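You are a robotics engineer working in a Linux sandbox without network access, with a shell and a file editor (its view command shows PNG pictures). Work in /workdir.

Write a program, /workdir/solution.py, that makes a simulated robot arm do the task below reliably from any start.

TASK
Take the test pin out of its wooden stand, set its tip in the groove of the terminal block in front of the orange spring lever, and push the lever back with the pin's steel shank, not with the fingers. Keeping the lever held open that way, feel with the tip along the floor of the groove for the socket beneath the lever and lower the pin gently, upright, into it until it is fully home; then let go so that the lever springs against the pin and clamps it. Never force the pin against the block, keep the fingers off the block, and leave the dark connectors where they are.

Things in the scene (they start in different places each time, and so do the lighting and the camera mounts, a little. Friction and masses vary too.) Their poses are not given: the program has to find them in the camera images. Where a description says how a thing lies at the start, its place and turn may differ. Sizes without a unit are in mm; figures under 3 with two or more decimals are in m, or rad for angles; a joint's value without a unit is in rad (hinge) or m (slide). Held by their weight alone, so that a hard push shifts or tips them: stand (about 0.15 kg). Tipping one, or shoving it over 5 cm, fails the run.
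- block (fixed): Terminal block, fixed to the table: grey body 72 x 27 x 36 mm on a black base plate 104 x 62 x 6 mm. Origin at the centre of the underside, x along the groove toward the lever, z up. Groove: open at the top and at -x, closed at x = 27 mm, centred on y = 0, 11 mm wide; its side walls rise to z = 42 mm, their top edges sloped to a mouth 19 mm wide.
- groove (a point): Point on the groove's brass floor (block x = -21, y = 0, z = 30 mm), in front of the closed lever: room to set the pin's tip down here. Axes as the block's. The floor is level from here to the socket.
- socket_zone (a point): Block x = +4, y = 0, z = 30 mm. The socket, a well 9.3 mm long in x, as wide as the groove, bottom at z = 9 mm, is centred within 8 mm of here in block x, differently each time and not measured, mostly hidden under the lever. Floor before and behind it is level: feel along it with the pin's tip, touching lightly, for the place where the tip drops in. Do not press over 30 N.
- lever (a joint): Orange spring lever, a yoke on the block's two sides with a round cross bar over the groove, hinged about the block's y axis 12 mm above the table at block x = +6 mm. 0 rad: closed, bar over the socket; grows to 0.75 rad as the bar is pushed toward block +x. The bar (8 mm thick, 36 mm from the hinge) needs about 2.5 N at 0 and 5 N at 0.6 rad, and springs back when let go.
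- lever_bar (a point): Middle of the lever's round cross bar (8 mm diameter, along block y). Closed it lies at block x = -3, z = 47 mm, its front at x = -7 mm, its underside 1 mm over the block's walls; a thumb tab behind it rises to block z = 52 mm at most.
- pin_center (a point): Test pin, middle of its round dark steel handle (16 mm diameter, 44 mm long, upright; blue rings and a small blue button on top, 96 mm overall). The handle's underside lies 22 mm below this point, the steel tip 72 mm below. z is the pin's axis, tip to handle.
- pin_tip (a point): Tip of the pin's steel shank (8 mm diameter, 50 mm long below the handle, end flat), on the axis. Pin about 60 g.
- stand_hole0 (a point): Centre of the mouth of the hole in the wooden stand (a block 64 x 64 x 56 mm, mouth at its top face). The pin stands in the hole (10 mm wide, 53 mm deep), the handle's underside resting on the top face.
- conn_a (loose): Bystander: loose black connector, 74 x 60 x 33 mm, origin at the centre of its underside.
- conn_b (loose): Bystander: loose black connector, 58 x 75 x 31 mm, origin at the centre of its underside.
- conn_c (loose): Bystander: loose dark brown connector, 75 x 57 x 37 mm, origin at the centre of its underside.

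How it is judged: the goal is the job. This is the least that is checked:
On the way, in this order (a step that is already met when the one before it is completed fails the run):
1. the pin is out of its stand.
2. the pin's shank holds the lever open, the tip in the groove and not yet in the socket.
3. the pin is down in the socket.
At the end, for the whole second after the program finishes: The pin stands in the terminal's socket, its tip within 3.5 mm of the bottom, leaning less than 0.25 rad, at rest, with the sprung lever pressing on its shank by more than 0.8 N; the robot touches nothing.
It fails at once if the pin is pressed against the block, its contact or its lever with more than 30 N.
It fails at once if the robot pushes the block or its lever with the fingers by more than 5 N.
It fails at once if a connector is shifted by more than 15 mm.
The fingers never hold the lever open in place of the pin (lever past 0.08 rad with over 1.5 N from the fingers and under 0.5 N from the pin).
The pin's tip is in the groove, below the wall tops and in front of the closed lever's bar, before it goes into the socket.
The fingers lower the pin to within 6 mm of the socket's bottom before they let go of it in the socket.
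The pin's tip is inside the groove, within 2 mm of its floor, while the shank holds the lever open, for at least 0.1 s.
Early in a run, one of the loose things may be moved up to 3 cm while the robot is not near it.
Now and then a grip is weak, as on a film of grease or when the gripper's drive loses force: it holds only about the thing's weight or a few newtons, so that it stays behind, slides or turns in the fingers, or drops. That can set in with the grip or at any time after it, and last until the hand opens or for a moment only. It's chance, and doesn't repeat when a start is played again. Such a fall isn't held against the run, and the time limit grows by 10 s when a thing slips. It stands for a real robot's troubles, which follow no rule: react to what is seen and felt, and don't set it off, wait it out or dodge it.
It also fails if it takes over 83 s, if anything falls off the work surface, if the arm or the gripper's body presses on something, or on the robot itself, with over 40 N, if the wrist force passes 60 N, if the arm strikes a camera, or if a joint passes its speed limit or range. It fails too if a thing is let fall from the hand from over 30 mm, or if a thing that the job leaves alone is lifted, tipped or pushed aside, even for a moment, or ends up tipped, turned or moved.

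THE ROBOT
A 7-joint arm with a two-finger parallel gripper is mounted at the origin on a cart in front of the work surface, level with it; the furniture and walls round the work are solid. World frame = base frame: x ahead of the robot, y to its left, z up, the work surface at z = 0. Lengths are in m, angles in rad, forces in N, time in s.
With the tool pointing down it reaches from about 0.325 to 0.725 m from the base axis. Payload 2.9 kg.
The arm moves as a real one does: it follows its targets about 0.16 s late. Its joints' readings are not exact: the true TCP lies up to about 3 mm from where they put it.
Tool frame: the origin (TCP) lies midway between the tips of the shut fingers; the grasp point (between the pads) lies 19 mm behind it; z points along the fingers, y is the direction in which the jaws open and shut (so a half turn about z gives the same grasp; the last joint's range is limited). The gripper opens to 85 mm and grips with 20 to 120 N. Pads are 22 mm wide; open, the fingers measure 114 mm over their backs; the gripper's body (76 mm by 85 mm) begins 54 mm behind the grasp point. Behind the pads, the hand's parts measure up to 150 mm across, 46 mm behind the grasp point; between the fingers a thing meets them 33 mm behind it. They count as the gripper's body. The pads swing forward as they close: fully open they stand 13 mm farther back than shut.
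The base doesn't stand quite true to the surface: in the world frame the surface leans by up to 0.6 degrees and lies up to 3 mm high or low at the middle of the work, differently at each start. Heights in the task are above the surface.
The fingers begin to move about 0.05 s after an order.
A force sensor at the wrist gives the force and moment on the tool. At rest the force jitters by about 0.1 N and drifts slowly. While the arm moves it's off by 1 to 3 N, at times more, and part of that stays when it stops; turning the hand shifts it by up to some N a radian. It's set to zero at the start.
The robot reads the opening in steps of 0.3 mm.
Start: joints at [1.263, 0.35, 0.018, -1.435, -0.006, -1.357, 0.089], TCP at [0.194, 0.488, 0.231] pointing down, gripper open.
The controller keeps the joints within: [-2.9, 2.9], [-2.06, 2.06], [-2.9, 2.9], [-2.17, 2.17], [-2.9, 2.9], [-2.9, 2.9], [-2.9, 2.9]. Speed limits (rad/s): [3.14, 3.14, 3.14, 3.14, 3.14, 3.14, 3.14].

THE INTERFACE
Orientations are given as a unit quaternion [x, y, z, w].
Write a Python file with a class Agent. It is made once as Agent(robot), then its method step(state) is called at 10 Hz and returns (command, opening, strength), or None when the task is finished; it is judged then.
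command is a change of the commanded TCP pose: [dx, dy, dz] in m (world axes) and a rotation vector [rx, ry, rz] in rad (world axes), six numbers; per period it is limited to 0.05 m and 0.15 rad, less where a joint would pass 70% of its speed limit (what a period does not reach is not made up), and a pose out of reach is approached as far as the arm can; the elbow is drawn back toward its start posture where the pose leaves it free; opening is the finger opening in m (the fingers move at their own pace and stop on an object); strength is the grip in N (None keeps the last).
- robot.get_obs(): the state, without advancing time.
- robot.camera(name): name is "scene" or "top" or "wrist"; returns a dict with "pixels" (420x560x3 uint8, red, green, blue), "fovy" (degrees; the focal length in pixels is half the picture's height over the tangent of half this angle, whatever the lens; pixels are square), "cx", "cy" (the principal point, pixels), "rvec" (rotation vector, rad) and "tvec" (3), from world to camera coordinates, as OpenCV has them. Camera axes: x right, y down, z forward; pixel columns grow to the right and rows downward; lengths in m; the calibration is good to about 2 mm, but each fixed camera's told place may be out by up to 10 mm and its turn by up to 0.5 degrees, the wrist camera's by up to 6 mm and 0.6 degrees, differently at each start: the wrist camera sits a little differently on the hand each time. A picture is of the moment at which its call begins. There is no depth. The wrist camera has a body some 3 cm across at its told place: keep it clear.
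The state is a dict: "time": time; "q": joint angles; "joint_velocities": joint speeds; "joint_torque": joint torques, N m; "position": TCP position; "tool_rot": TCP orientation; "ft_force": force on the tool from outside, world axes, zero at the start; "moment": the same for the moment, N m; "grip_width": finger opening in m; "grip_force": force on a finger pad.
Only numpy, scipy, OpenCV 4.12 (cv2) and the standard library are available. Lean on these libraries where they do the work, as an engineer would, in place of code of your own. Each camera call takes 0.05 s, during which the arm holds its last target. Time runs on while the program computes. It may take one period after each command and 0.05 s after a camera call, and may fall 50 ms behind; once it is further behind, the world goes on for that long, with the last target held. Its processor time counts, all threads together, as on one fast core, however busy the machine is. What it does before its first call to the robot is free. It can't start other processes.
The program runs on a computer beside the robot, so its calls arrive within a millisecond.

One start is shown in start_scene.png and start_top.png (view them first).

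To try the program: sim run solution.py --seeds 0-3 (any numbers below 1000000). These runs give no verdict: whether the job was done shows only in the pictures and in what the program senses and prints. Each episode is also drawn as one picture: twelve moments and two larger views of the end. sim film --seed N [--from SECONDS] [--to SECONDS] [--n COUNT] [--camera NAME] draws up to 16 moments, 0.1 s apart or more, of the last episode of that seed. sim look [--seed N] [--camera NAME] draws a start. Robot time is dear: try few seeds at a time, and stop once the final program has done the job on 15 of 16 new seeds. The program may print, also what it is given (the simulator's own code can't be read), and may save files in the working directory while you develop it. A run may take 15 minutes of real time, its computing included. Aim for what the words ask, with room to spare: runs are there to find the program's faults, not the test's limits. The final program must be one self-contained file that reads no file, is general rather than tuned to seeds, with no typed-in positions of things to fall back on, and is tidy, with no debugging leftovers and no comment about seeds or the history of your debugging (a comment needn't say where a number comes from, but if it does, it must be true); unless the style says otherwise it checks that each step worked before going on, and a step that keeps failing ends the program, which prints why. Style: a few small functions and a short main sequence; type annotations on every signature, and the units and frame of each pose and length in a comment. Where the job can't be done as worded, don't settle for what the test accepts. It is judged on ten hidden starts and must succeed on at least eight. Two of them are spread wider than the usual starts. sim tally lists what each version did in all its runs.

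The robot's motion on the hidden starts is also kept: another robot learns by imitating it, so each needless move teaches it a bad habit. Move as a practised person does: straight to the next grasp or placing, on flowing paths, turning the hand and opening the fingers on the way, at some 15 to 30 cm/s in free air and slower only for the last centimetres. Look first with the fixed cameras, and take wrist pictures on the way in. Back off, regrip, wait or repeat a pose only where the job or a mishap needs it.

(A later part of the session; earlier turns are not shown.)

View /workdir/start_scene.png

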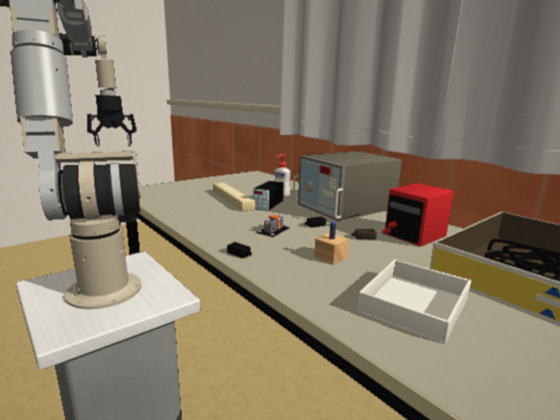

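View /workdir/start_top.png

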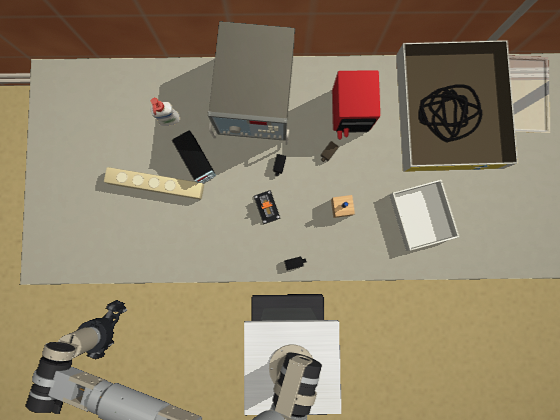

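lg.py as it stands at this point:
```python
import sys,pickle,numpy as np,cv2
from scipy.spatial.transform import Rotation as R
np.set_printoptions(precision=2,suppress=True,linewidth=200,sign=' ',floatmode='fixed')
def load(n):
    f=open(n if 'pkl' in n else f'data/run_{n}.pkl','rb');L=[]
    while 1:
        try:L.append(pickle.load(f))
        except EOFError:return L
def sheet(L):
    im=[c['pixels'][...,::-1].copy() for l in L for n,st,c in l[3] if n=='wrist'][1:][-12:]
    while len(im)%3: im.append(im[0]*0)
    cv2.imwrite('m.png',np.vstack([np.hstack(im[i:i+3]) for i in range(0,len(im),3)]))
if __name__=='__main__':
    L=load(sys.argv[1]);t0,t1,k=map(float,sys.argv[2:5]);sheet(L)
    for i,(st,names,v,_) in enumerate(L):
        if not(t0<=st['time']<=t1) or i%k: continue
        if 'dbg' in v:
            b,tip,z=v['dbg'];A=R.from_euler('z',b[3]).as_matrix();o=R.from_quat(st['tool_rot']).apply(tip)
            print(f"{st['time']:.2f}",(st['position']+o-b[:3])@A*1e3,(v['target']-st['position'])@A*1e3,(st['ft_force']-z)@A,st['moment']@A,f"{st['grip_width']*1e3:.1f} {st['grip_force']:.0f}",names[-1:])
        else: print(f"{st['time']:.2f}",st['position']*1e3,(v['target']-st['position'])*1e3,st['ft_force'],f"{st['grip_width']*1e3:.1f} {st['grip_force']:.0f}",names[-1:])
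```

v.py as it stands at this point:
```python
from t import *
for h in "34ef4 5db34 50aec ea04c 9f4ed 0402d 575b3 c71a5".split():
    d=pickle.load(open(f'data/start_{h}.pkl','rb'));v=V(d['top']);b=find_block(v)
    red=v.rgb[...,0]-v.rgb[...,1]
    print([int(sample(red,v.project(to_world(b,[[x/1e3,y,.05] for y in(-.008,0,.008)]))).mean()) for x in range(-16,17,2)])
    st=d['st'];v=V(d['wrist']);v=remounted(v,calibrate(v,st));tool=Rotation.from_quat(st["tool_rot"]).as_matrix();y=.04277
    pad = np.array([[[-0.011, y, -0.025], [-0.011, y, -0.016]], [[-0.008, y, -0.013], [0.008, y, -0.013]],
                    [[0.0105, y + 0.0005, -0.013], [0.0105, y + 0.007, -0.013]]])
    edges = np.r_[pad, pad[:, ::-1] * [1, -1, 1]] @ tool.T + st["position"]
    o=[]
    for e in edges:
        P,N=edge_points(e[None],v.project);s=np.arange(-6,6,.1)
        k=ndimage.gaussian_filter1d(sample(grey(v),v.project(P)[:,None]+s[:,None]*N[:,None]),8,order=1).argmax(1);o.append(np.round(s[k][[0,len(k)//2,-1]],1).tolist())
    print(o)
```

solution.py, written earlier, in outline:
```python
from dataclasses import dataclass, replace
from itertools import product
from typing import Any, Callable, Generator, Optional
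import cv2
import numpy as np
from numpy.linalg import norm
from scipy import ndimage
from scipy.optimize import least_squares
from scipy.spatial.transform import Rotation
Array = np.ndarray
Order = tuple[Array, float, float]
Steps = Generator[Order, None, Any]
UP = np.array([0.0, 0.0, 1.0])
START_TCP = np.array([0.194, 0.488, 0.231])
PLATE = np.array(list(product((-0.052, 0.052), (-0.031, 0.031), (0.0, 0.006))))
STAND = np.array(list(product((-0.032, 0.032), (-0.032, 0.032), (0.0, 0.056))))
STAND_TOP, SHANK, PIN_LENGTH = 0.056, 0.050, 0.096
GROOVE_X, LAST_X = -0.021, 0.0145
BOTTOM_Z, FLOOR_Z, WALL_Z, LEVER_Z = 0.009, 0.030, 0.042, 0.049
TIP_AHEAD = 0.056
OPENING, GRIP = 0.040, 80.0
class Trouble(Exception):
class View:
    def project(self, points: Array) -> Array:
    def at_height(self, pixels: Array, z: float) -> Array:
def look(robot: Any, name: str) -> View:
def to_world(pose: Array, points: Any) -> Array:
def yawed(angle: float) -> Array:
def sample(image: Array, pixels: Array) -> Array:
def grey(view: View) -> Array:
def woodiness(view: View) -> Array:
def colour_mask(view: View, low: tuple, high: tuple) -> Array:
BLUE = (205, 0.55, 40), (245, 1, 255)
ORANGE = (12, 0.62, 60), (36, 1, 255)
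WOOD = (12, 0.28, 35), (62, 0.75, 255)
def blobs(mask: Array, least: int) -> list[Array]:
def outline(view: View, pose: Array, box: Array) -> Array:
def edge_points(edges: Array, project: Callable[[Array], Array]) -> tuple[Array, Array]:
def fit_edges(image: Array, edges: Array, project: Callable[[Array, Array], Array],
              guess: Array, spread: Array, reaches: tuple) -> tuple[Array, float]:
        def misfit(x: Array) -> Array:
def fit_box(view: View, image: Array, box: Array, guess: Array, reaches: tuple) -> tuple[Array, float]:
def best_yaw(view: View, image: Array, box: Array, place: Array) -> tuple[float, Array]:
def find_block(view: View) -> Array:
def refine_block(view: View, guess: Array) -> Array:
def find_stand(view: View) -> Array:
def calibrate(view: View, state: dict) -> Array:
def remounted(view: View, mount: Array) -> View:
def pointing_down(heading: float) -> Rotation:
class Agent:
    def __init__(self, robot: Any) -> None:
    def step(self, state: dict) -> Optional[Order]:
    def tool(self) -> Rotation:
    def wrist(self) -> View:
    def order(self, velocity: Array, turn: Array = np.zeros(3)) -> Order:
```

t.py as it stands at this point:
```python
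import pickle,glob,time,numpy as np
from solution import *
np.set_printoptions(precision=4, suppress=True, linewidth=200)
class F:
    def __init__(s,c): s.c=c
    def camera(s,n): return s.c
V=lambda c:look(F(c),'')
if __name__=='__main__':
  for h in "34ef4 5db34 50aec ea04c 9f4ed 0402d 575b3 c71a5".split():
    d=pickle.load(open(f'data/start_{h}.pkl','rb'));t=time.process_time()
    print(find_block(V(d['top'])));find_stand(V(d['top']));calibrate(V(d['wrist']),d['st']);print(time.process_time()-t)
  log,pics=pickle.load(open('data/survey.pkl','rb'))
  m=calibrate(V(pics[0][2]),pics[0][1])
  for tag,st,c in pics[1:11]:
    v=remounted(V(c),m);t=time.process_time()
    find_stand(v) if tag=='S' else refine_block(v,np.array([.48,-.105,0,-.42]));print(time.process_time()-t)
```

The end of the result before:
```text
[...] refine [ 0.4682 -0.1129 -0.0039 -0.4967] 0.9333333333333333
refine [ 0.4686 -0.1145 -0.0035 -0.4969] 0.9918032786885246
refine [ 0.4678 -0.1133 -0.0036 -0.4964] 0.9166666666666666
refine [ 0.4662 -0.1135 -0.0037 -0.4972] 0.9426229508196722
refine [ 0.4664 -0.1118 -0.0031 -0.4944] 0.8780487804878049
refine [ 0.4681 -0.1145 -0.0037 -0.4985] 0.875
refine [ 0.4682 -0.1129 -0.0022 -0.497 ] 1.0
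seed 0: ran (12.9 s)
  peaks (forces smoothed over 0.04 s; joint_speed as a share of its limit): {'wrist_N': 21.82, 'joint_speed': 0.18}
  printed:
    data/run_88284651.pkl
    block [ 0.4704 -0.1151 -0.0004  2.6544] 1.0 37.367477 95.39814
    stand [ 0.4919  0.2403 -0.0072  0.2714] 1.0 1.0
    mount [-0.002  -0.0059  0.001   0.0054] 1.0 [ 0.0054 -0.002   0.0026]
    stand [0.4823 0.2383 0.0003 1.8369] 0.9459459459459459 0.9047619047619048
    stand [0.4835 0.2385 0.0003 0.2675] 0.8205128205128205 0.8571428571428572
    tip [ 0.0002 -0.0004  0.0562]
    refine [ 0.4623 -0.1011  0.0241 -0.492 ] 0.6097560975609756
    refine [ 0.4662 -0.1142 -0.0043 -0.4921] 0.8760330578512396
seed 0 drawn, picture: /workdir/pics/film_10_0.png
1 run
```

```bash
cd /workdir; python3 lg.py 88284651 0 20 1
```

View /workdir/m.png

View /workdir/pics/film_10_0.png

```text
0.00 [ 193.66  488.75  231.02] [ 6.37 -5.76 -1.60] [ 0.00  0.00  0.00] 85.5 0 ['move']
0.20 [ 193.74  488.73  231.28] [ 18.35 -15.78  -5.03] [-0.39  0.21 -0.22] 79.9 0 ['move']
0.30 [ 194.89  488.28  232.27] [ 35.29 -30.37 -10.77] [-1.86  0.75  0.75] 66.2 0 ['move']
0.40 [ 206.35  479.56  229.70] [ 44.93 -39.19 -13.74] [-1.12  0.41  0.58] 51.7 0 ['move']
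0.50 [ 222.78  466.08  225.19] [ 49.60 -43.26 -14.77] [-0.47  0.37  0.24] 40.1 0 ['move']
0.60 [ 242.08  450.53  220.38] [ 51.41 -45.26 -15.50] [-0.85  0.08 -0.04] 40.1 0 ['move']
0.70 [ 262.78  433.66  215.13] [ 51.81 -45.94 -15.79] [-0.89  0.10 -0.02] 40.1 0 ['move']
0.80 [ 283.80  416.35  209.74] [ 51.89 -46.17 -15.94] [-0.49  0.43 -0.72] 40.1 0 ['move']
0.90 [ 304.92  398.89  205.54] [ 51.87 -46.26 -17.28] [-0.52 -0.26 -0.55] 40.1 0 ['move']
1.00 [ 326.21  381.53  202.22] [ 51.69 -46.45 -19.50] [ 0.10  0.33 -0.35] 40.1 0 ['move']
1.10 [ 347.32  364.01  197.10] [ 51.68 -46.48 -19.93] [-0.04  0.10 -0.31] 40.1 0 ['move']
1.20 [ 368.15  346.11  191.28] [ 51.95 -46.13 -19.65] [ 0.70  0.93 -0.28] 40.1 0 ['move']
1.30 [ 387.59  326.91  183.84] [ 52.33 -43.42 -17.41] [-1.24 -0.20 -0.58] 40.1 0 ['move']
1.40 [ 407.64  308.74  177.72] [ 45.47 -38.73 -19.80] [ 0.00  1.22 -0.56] 40.1 0 ['move']
1.55 [ 435.94  282.67  170.68] [ 28.64 -25.13 -21.65] [ 1.08 -0.36  0.14] 40.1 0 ['move']
1.65 [ 447.19  272.07  164.36] [ 26.52 -24.45 -22.42] [ 0.28  0.80  0.30] 40.1 0 ['move']
1.75 [ 457.27  262.39  156.80] [ 23.14 -22.07 -20.06] [ 0.06  0.71 -0.53] 40.1 0 ['move']
1.85 [ 467.75  250.87  149.51] [ 14.19 -12.21 -20.28] [ 0.48 -0.33 -0.33] 40.1 0 ['move']
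1.95 [ 477.48  239.86  142.27] [  4.58  -1.32 -21.04] [ 0.77  0.25 -0.64] 40.1 0 ['move']
2.05 [ 482.46  236.70  135.88] [ -0.27   1.70 -22.65] [ 0.62 -0.50 -0.08] 40.1 0 ['move']
2.15 [ 484.31  240.51  128.33] [ -2.01  -2.23 -23.06] [ 0.11  0.87 -0.29] 40.1 0 ['move']
2.25 [ 482.58  241.90  119.24] [ -0.06  -3.58 -21.97] [-0.00  0.09  0.27] 40.1 0 ['move']
2.40 [ 481.90  241.16  108.24] [  0.85  -2.78 -18.96] [-0.04  0.02 -0.35] 40.1 0 ['move']
2.50 [ 482.17  240.28  101.29] [  0.80  -1.86 -20.01] [-0.19 -0.03 -0.32] 40.1 0 ['move']
2.60 [ 482.36  239.74   93.51] [  0.84  -1.27 -20.23] [-0.12 -0.22 -0.16] 40.1 0 ['move']
2.70 [ 482.66  239.24   85.59] [  0.76  -0.72 -20.30] [-0.10  0.31 -0.54] 40.1 0 ['move']
2.80 [ 483.12  238.72   77.65] [  0.38  -0.18 -15.35] [ 0.33  0.04 -0.54] 40.1 0 ['move']
2.90 [ 483.27  238.47   70.18] [ 0.24  0.07 -7.88] [ 0.25 -0.16 -0.26] 40.1 0 ['wait']
3.00 [ 483.42  238.29   65.47] [ 0.08  0.25 -3.17] [-0.13 -0.29 -0.34] 40.1 0 ['wait']
3.10 [ 483.58  238.32   63.60] [-0.08  0.22 -1.30] [ 0.39  0.41 -0.27] 40.1 0 ['wait']
3.25 [ 483.75  238.32   62.87] [-0.25  0.22 -0.57] [ 0.26 -0.01 -0.13] 34.2 0 ['wait']
3.35 [ 483.64  238.33   62.54] [-0.14  0.22 -0.23] [ 0.11 -0.03 -0.05] 19.3 0 ['wait']
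3.45 [ 483.80  238.27   62.62] [-0.30  0.27 -0.32] [-0.02  0.26  4.31] 14.3 78 ['wait']
3.55 [ 483.82  238.27   62.60] [-0.32  0.28 -0.30] [-0.26  0.19  5.99] 14.3 78 ['wait']
3.65 [ 483.83  238.26   62.55] [-0.32  0.28 -0.25] [-0.48  0.53  8.93] 14.3 78 ['wait']
3.75 [ 483.80  238.28   62.53] [-0.30  0.27  7.78] [-0.47  0.66 10.58] 14.3 79 ['move']
3.90 [ 483.82  238.28   62.50] [-0.32  0.26 19.81] [-1.65 -0.06 11.51] 14.3 79 ['move']
4.00 [ 482.69  237.75   63.62] [  0.82   0.80  30.68] [ 0.59  1.05 -2.19] 14.3 78 ['move']
4.10 [ 480.12  236.30   71.58] [  3.38   2.24  34.72] [-0.13 -0.32 -1.57] 14.3 78 ['move']
4.20 [ 481.65  237.11   84.97] [  1.85   1.43  33.33] [ 0.46 -0.25 -0.42] 14.3 78 ['move']
4.30 [ 481.84  237.29   98.38] [  1.66   1.26  31.92] [ 0.07 -0.20 -0.87] 14.3 78 ['move']
4.40 [ 482.41  237.71  111.16] [ 0.43 -6.39 27.78] [-0.89  0.16 -1.07] 14.3 78 ['move']
4.55 [ 483.75  238.00  126.80] [ -2.25 -21.03  17.19] [ 0.33  1.09 -1.20] 14.3 78 ['move']
4.65 [ 483.32  233.49  134.48] [ -3.79 -37.89  10.79] [-0.18  0.29 -1.52] 14.3 78 ['move']
4.75 [ 484.69  225.27  142.65] [ -7.47 -54.55   1.83] [ 0.28  1.08  0.33] 14.3 78 ['move']
4.85 [ 482.92  205.96  145.66] [ -8.00 -60.13  -1.96] [ 0.24 -0.13 -1.10] 14.3 78 ['move']
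4.95 [ 480.58  182.05  146.62] [ -7.96 -61.09  -3.69] [ 0.56  0.07 -0.71] 14.3 78 ['move']
5.05 [ 478.54  158.00  146.49] [ -8.21 -61.93  -4.35] [ 0.02 -0.06 -1.09] 14.3 78 ['move']
5.15 [ 476.37  133.29  145.98] [ -8.34 -62.10  -4.62] [-1.49 -0.31 -1.73] 14.3 78 ['move']
5.25 [ 474.13  108.39  145.28] [ -8.41 -62.09  -4.70] [-0.04 -1.23 -0.48] 14.3 78 ['move']
5.35 [ 471.82   83.47  144.53] [ -8.40 -62.04  -4.73] [ 0.14  0.19 -0.13] 14.3 78 ['move']
5.45 [ 469.50   58.54  143.78] [ -8.39 -62.00  -4.76] [-0.34  0.14 -0.53] 14.3 78 ['move']
5.55 [ 467.19   33.63  143.01] [ -8.37 -61.97  -4.77] [-0.04  0.66  0.19] 14.3 78 ['move']
5.65 [ 464.83    8.74  142.21] [ -8.17 -60.45  -4.70] [-0.52  0.16 -0.31] 14.3 78 ['move']
5.75 [462.48 -16.07 141.44] [ -7.64 -55.21  -4.55] [ 0.19 -0.41 -0.39] 14.3 78 ['move']
5.85 [460.17 -39.85 141.06] [-10.16 -44.84  -0.66] [ 0.21 -0.26 -1.08] 14.3 78 ['move']
6.00 [455.91 -71.77 141.56] [-11.21 -18.58   3.88] [ 0.36 -1.04 -0.88] 14.3 78 ['move']
6.10 [453.08 -80.98 141.79] [-10.22 -11.34   2.51] [ 0.47  0.84 -1.35] 14.3 78 ['move']
6.20 [449.00 -88.44 144.15] [-5.89 -3.62 -3.84] [-0.08 -0.79 -0.29] 14.3 78 ['move']
6.30 [445.38 -91.68 144.46] [-2.02 -0.11 -8.13] [-0.25 -0.16 -0.56] 14.3 78 ['move']
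6.40 [442.29 -93.28 142.39] [  1.32   1.76 -10.05] [-0.26 -0.08 -1.08] 14.3 78 ['move']
6.50 [442.65 -92.85 140.13] [ 1.16  0.66 -9.66] [-0.39  0.08 -0.78] 14.3 78 ['move']
6.65 [443.69 -91.35 136.10] [ 0.33 -1.50 -7.51] [ 0.13  0.09 -0.86] 14.3 78 ['move']
6.75 [444.20 -90.34 133.32] [ 0.02 -3.18 -6.60] [-0.02  0.19 -0.71] 14.3 78 ['move']
6.85 [444.65 -89.31 130.69] [-0.23 -4.88 -5.85] [ 0.22  0.15 -0.66] 14.3 78 ['move']
6.95 [444.73 -90.52 128.37] [-0.10 -4.33 -5.40] [-0.34  0.03 -0.48] 14.3 78 ['move']
7.05 [444.74 -92.10 126.23] [ 0.09 -3.42 -5.14] [-0.13 -0.22 -0.68] 14.3 78 ['move']
7.15 [444.80 -93.76 124.30] [ 0.24 -2.43 -5.08] [-0.04  0.38 -0.42] 14.3 78 ['move']
7.25 [444.91 -94.98 122.35] [ 0.33 -1.87 -5.01] [-0.00  0.32 -1.17] 14.3 78 ['move']
7.35 [445.08 -95.94 120.46] [ 0.36 -1.58 -4.99] [ 0.26  0.08 -0.63] 14.3 78 ['move']
7.45 [445.28 -96.68 118.57] [ 0.37 -1.50 -4.98] [ 0.07  0.14 -0.90] 14.3 78 ['move']
7.55 [445.47 -97.41 116.70] [ 0.38 -1.44 -4.98] [ 0.34  0.31 -0.79] 14.3 78 ['move']
7.65 [445.67 -98.12 114.83] [ 0.39 -1.40 -4.99] [ 0.04  0.12 -0.86] 14.3 78 ['move']
7.75 [445.88 -98.74 112.97] [ 0.38 -1.43 -5.00] [-0.03  0.36 -0.85] 14.3 78 ['move']
7.85 [446.12 -99.41 111.10] [ 0.35 -1.43 -5.00] [ 0.27  0.24 -0.68] 14.3 78 ['move']
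7.95 [ 446.33 -100.05  109.23] [ 0.34 -1.46 -5.01] [ 0.02  0.26 -0.71] 14.3 78 ['move']
8.05 [ 446.53 -100.75  107.35] [ 0.34 -1.43 -5.00] [ 0.09  0.43 -0.93] 14.3 78 ['move']
8.15 [ 446.74 -101.42  105.48] [ 0.34 -1.42 -5.00] [-0.16  0.14 -0.72] 14.3 78 ['move']
8.25 [ 446.90 -102.04  103.57] [ 0.38 -1.47 -4.97] [-0.04 -0.15 -0.57] 14.3 78 ['move']
8.35 [ 447.14 -102.74  101.74] [ 0.34 -1.44 -5.02] [-0.32 -0.29 -0.31] 14.3 78 ['move']
8.45 [-21.70   0.83  47.94] [ 0.49 -0.62 -4.34] [ 0.00  0.00  0.00] [ 0.02  0.01  0.00] 14.3 78 ['run']
8.55 [-21.29   0.34  46.13] [ 0.07 -0.14 -3.73] [ 0.31  0.12 -0.39] [ 0.01  0.01  0.00] 14.3 78 ['run']
8.65 [-21.07   0.18  44.66] [-0.14  0.03 -3.45] [ 0.46 -0.26 -0.51] [ 0.02  0.01  0.01] 14.3 78 ['run']
8.75 [-21.00   0.08  43.36] [-0.21  0.13 -3.36] [ 0.39  0.29 -0.33] [ 0.00  0.01  0.00] 14.3 78 ['run']
8.85 [-20.99   0.11  42.13] [-0.22  0.10 -3.33] [ 0.09  0.21 -0.47] [ 0.01  0.02 -0.01] 14.3 78 ['run']
8.95 [-20.96   0.11  40.93] [-0.25  0.10 -3.32] [-0.05 -0.21 -0.32] [ 0.01  0.00  0.01] 14.3 78 ['run']
9.05 [-20.95   0.07  39.71] [-0.26  0.14 -3.31] [ 0.14 -0.34 -0.30] [ 0.01  0.01 -0.01] 14.3 78 ['run']
9.15 [-20.97   0.05  38.51] [-0.24  0.16 -3.30] [ 0.31  0.02 -0.23] [ 0.00  0.02 -0.01] 14.3 78 ['run']
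9.25 [-20.96   0.07  37.31] [-0.25  0.14 -3.30] [ 0.21 -0.01 -0.08] [ 0.01 -0.01  0.00] 14.3 78 ['run']
9.35 [-20.94   0.09  36.13] [-0.27  0.12 -2.52] [ 0.48  0.20 -0.23] [-0.00  0.01  0.00] 14.3 78 ['run']
9.45 [-21.01   0.08  34.98] [-0.21  0.12 -1.77] [ 0.23  0.11 -0.27] [ 0.02 -0.00 -0.00] 14.3 78 ['run']
9.55 [-20.94   0.08  34.28] [-0.26  0.12 -1.48] [ 0.39  0.10 -0.41] [ 0.01 -0.00 -0.01] 14.3 78 ['run']
9.65 [-20.97   0.09  33.76] [-0.24  0.12 -1.35] [ 0.46 -0.15 -0.22] [ 0.00 -0.00  0.00] 14.3 78 ['run']
9.75 [-20.98   0.07  33.30] [-0.23  0.14 -1.30] [ 0.38 -0.25 -0.31] [-0.00 -0.01  0.00] 14.3 78 ['run']
9.85 [-20.93   0.07  33.14] [ 0.52  0.14 -1.23] [-0.27 -0.02  2.88] [ 0.01  0.18 -0.00] 14.3 78 ['run']
10.00 [-20.87   0.08  33.09] [ 1.27  0.12 -1.17] [-1.47 -0.18  6.31] [-0.01  0.48  0.00] 14.3 79 ['run']
10.10 [-20.83   0.00  32.94] [ 2.00  0.19 -0.83] [-2.80  0.19 12.43] [ 0.05  0.79 -0.00] 14.3 79 ['run']
10.20 [-20.69  -0.04  32.88] [ 2.65  0.25 -0.44] [-4.01  0.55 17.25] [ 0.14  1.06 -0.00] 14.3 80 ['run']
10.30 [-20.61  -0.12  32.80] [ 2.05  0.33 -0.35] [-4.99  0.80 21.73] [ 0.20  1.36 -0.01] 14.3 80 ['run']
10.45 [-20.11  -0.15  32.82] [ 1.55  0.37 -0.38] [-5.65  0.78 20.52] [ 0.13  1.48 -0.01] 14.3 80 ['wait']
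10.55 [-19.33  -0.15  31.76] [ 0.86  0.38  0.69] [ 0.73  0.14 -0.65] [ 0.01 -0.03 -0.01] 20.2 0 ['wait']
10.65 [-19.26  -0.36  31.34] [ 0.74  0.59  1.11] [ 0.35  0.06  0.69] [ 0.00  0.01  0.02] 35.0 0 ['wait']
10.75 [-19.19  -0.35  31.25] [ 0.67  0.57  1.20] [ 0.35 -0.09  0.62] [-0.01 -0.01  0.00] 40.1 0 ['wait']
10.85 [-19.12  -0.41  31.25] [ 0.60  0.61  1.20] [ 0.52  0.14  0.42] [ 0.02 -0.03  0.01] 40.1 0 ['wait']
10.95 [-18.88  -0.19  31.67] [ 0.33  0.39  8.78] [ 0.46  0.15  0.48] [-0.01 -0.01  0.01] 40.1 0 ['move']
11.05 [-19.07  -0.25  32.22] [  0.42   0.41  23.22] [ 0.50  0.32  0.29] [ 0.00 -0.01 -0.01] 40.1 0 ['move']
11.15 [-20.07  -0.56  35.91] [  1.16   0.62  34.54] [-0.34 -0.13 -0.89] [-0.01  0.00  0.00] 40.1 0 ['move']
11.25 [-19.17  -0.32  47.61] [  0.38   0.42  37.80] [ 0.12  0.32  0.35] [ 0.00  0.01  0.01] 40.1 0 ['move']
11.35 [-18.54  -0.07  61.76] [-0.14  0.22 34.58] [-0.10 -0.16  0.47] [ 0.03  0.00 -0.01] 40.1 0 ['move']
11.45 [-18.29   0.16  75.95] [-0.35 -0.00 26.50] [ 0.53 -0.19 -0.19] [ 0.01 -0.02  0.00] 40.1 0 ['move']
11.55 [-18.15   0.13  88.04] [-0.45  0.04 14.41] [ 0.21  0.13  0.58] [ 0.02  0.00 -0.01] 40.1 0 ['run']
```

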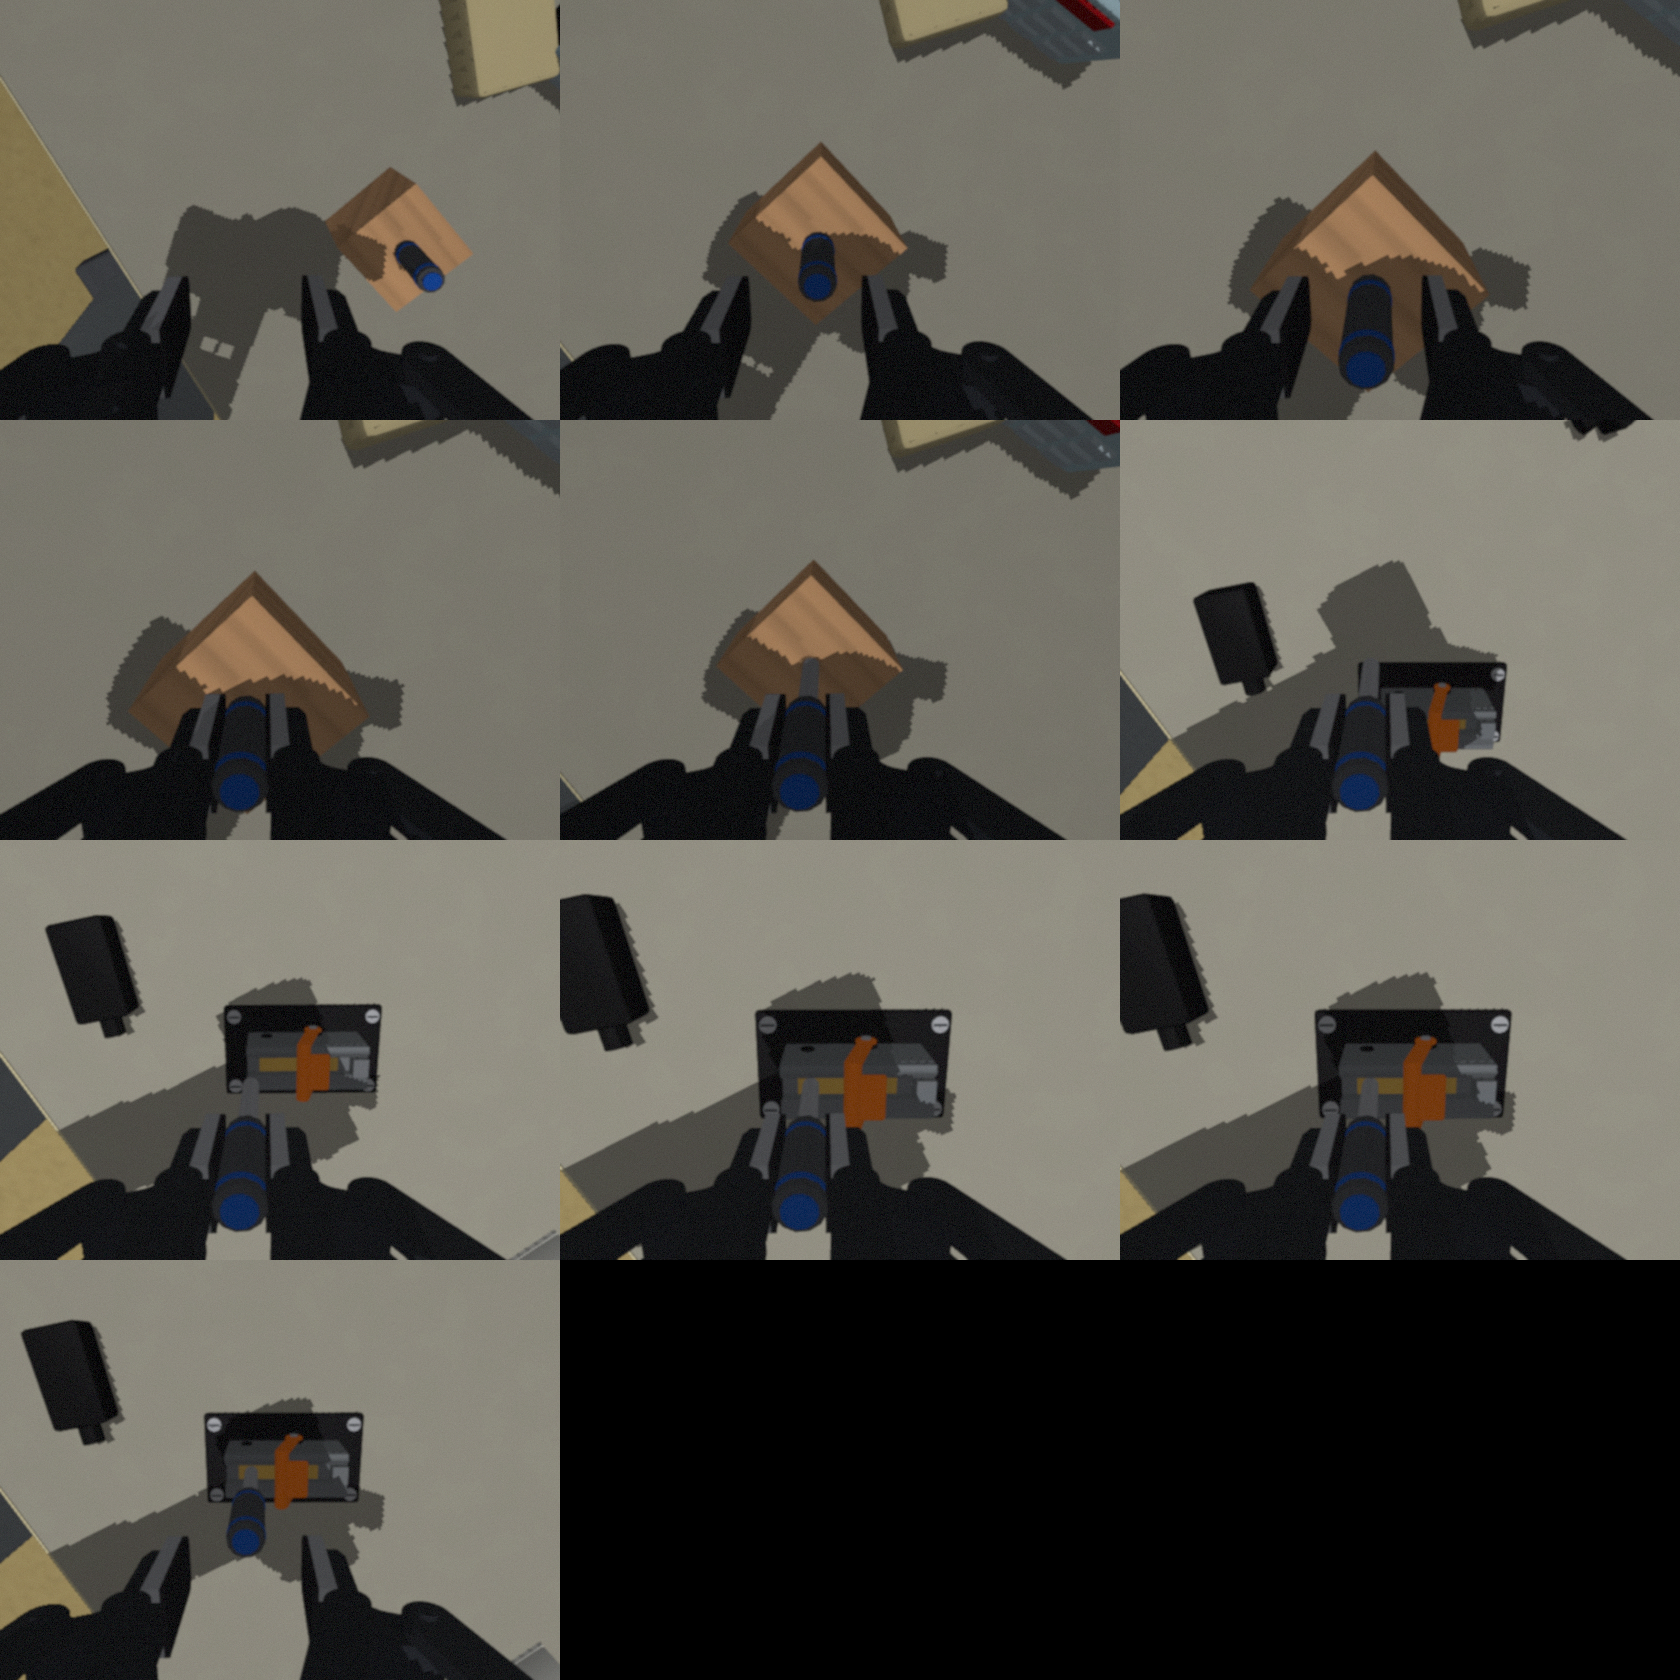

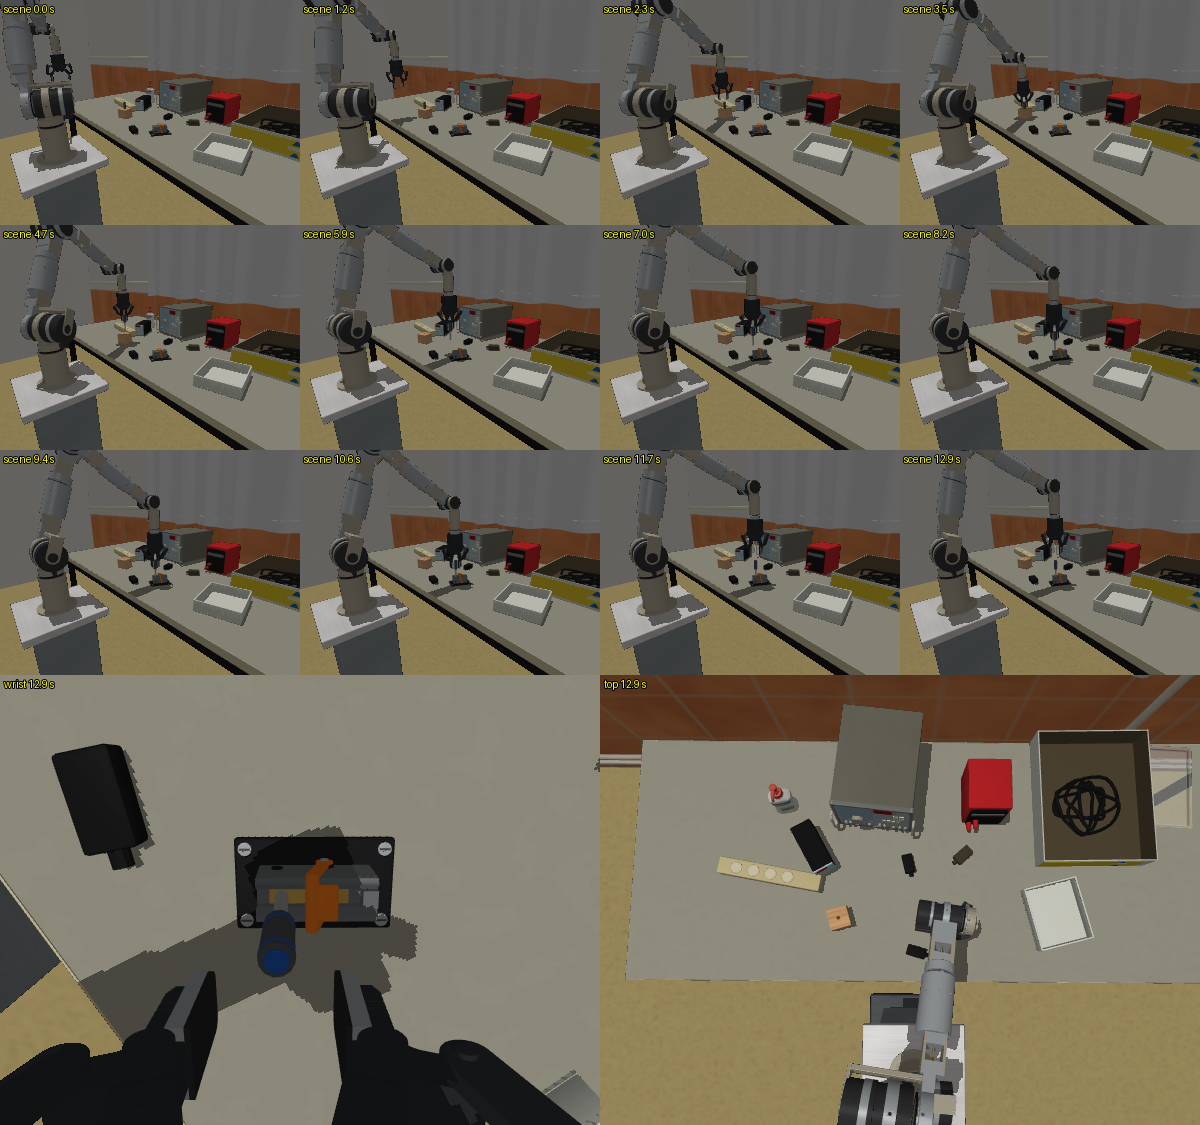

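```bash
cd /workdir; cat > v.py <<'E'
from t import *
import solution as S, lg, io, contextlib
np.set_printoptions(precision=2)
log,pics=pickle.load(open('data/survey.pkl','rb'))
L=lg.load('88284651');P=[p for l in L for p in l[3]][1:]
for g in(1,1.5,2.2):
  def W(c):
    v=V(c);return v
  S.grey=lambda v:255*(cv2.cvtColor(v.rgb,cv2.COLOR_RGB2GRAY)/255)**g
  def wd(v):
    r,_,b=cv2.split((v.rgb/255)**g*255);return r-b*np.median(r/(b+.01))
  S.woodiness=wd
  o=[]
  with contextlib.redirect_stdout(io.StringIO()):
    m=calibrate(V(pics[0][2]),pics[0][1])
    for tag,st,c in pics[1:11]+[('B',)+P[i][1:] for i in(7,8,10)]:
      v=remounted(V(c),m)
      o.append((find_stand(v) if tag=='S' else fit_box(v,S.grey(v),PLATE,np.array([.467,-.113,-.002,-.495]),(6,3))[0])[2])
  print(g,m*1e3,np.array(o)*1e3)
m=np.array([-0.002,-0.0059,0.001,0.0054]);T=[]
for i in(3,4,5,6,8):
    _,st,c=P[i];v=remounted(V(c),m);tool=Rotation.from_quat(st['tool_rot'])
    v=replace(v,axes=tool.inv().as_matrix()@v.axes,eye=tool.inv().apply(v.eye-st['position']))
    for b in blobs(colour_mask(v,(205,.5,30),(245,1,255)),20):
        u=b.mean(0);mid=b[abs(b[:,0]-u[0])<5].mean(0);r=v.at_height(mid,0)-v.eye
        print(i,len(b),u,mid,v.at_height(u,-.0398)*1e3,(v.eye+r*(.008-v.eye[0])/r[0])*1e3)
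    T.append(cv2.resize((255*(c['pixels'][220:410,205:285,::-1]/255)**.55).astype('u1'),None,fx=4,fy=4,interpolation=cv2.INTER_CUBIC))
cv2.imwrite('m.png',np.hstack(T))
E
python3 v.py
```

View /workdir/m.png

```text
1 [-1.97 -5.92  0.96  5.42] [ 0.61  0.84  0.50 -3.77 -3.46 -3.59 -3.65 -3.04 -3.60 -2.17 -4.35 -3.56 -3.93]
1.5 [-1.96 -5.98  0.55  5.51] [ 1.58  1.54  1.27 -2.19 -2.45 -2.21 -2.51 -1.85 -2.32 -1.04 -3.01 -2.54 -2.70]
2.2 [-1.92 -6.02  0.17  5.75] [ 3.41  2.64  2.03 -0.47 -1.25 -0.76 -1.31 -0.57 -0.87  0.21 -1.54 -1.51 -1.37]
3 209 [ 249.63  284.81] [ 249.57  281.45] [ 26.08   3.54 -39.80] [ 8.00  1.60 -0.79]
3 380 [ 247.13  336.88] [ 247.54  332.25] [ 10.79   2.61 -39.80] [  8.00   2.36 -33.21]
3 1145 [ 245.40  368.75] [ 245.51  368.60] [  0.82   1.94 -39.80] [  8.00   2.60 -49.31]
4 212 [ 245.99  286.37] [ 245.59  283.04] [ 25.64   2.61 -39.80] [ 8.00  0.25 -2.06]
4 376 [ 240.77  338.40] [ 240.46  334.41] [ 10.33   0.91 -39.80] [  8.00   0.43 -34.28]
4 1159 [ 239.07  371.49] [ 239.49  371.35] [ -0.05   0.20 -39.80] [  8.00   1.18 -50.36]
5 219 [ 245.70  286.23] [ 245.54  283.12] [ 25.67   2.54 -39.80] [ 8.00  0.24 -2.14]
5 379 [ 240.72  338.34] [ 240.53  334.19] [ 10.33   0.89 -39.80] [  8.00   0.44 -34.20]
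5 1151 [ 239.12  371.18] [ 239.47  371.15] [  0.03   0.21 -39.80] [  8.00   1.17 -50.31]
6 219 [ 245.78  286.36] [ 245.56  282.90] [ 25.63   2.56 -39.80] [ 8.00  0.24 -1.96]
6 379 [ 240.10  338.45] [ 240.36  334.26] [ 10.30   0.73 -39.80] [  8.00   0.40 -34.22]
6 1146 [ 238.96  371.25] [ 238.50  371.35] [  0.01   0.17 -39.80] [  8.00   0.94 -50.38]
8 217 [ 245.26  286.45] [ 245.43  283.04] [ 25.63   2.39 -39.80] [ 8.00  0.16 -2.03]
8 371 [ 240.56  338.47] [ 240.31  334.21] [ 10.32   0.82 -39.80] [  8.00   0.34 -34.16]
8 1148 [ 239.04  371.30] [ 239.49  371.25] [  0.02   0.16 -39.80] [  8.00   1.15 -50.30]
```

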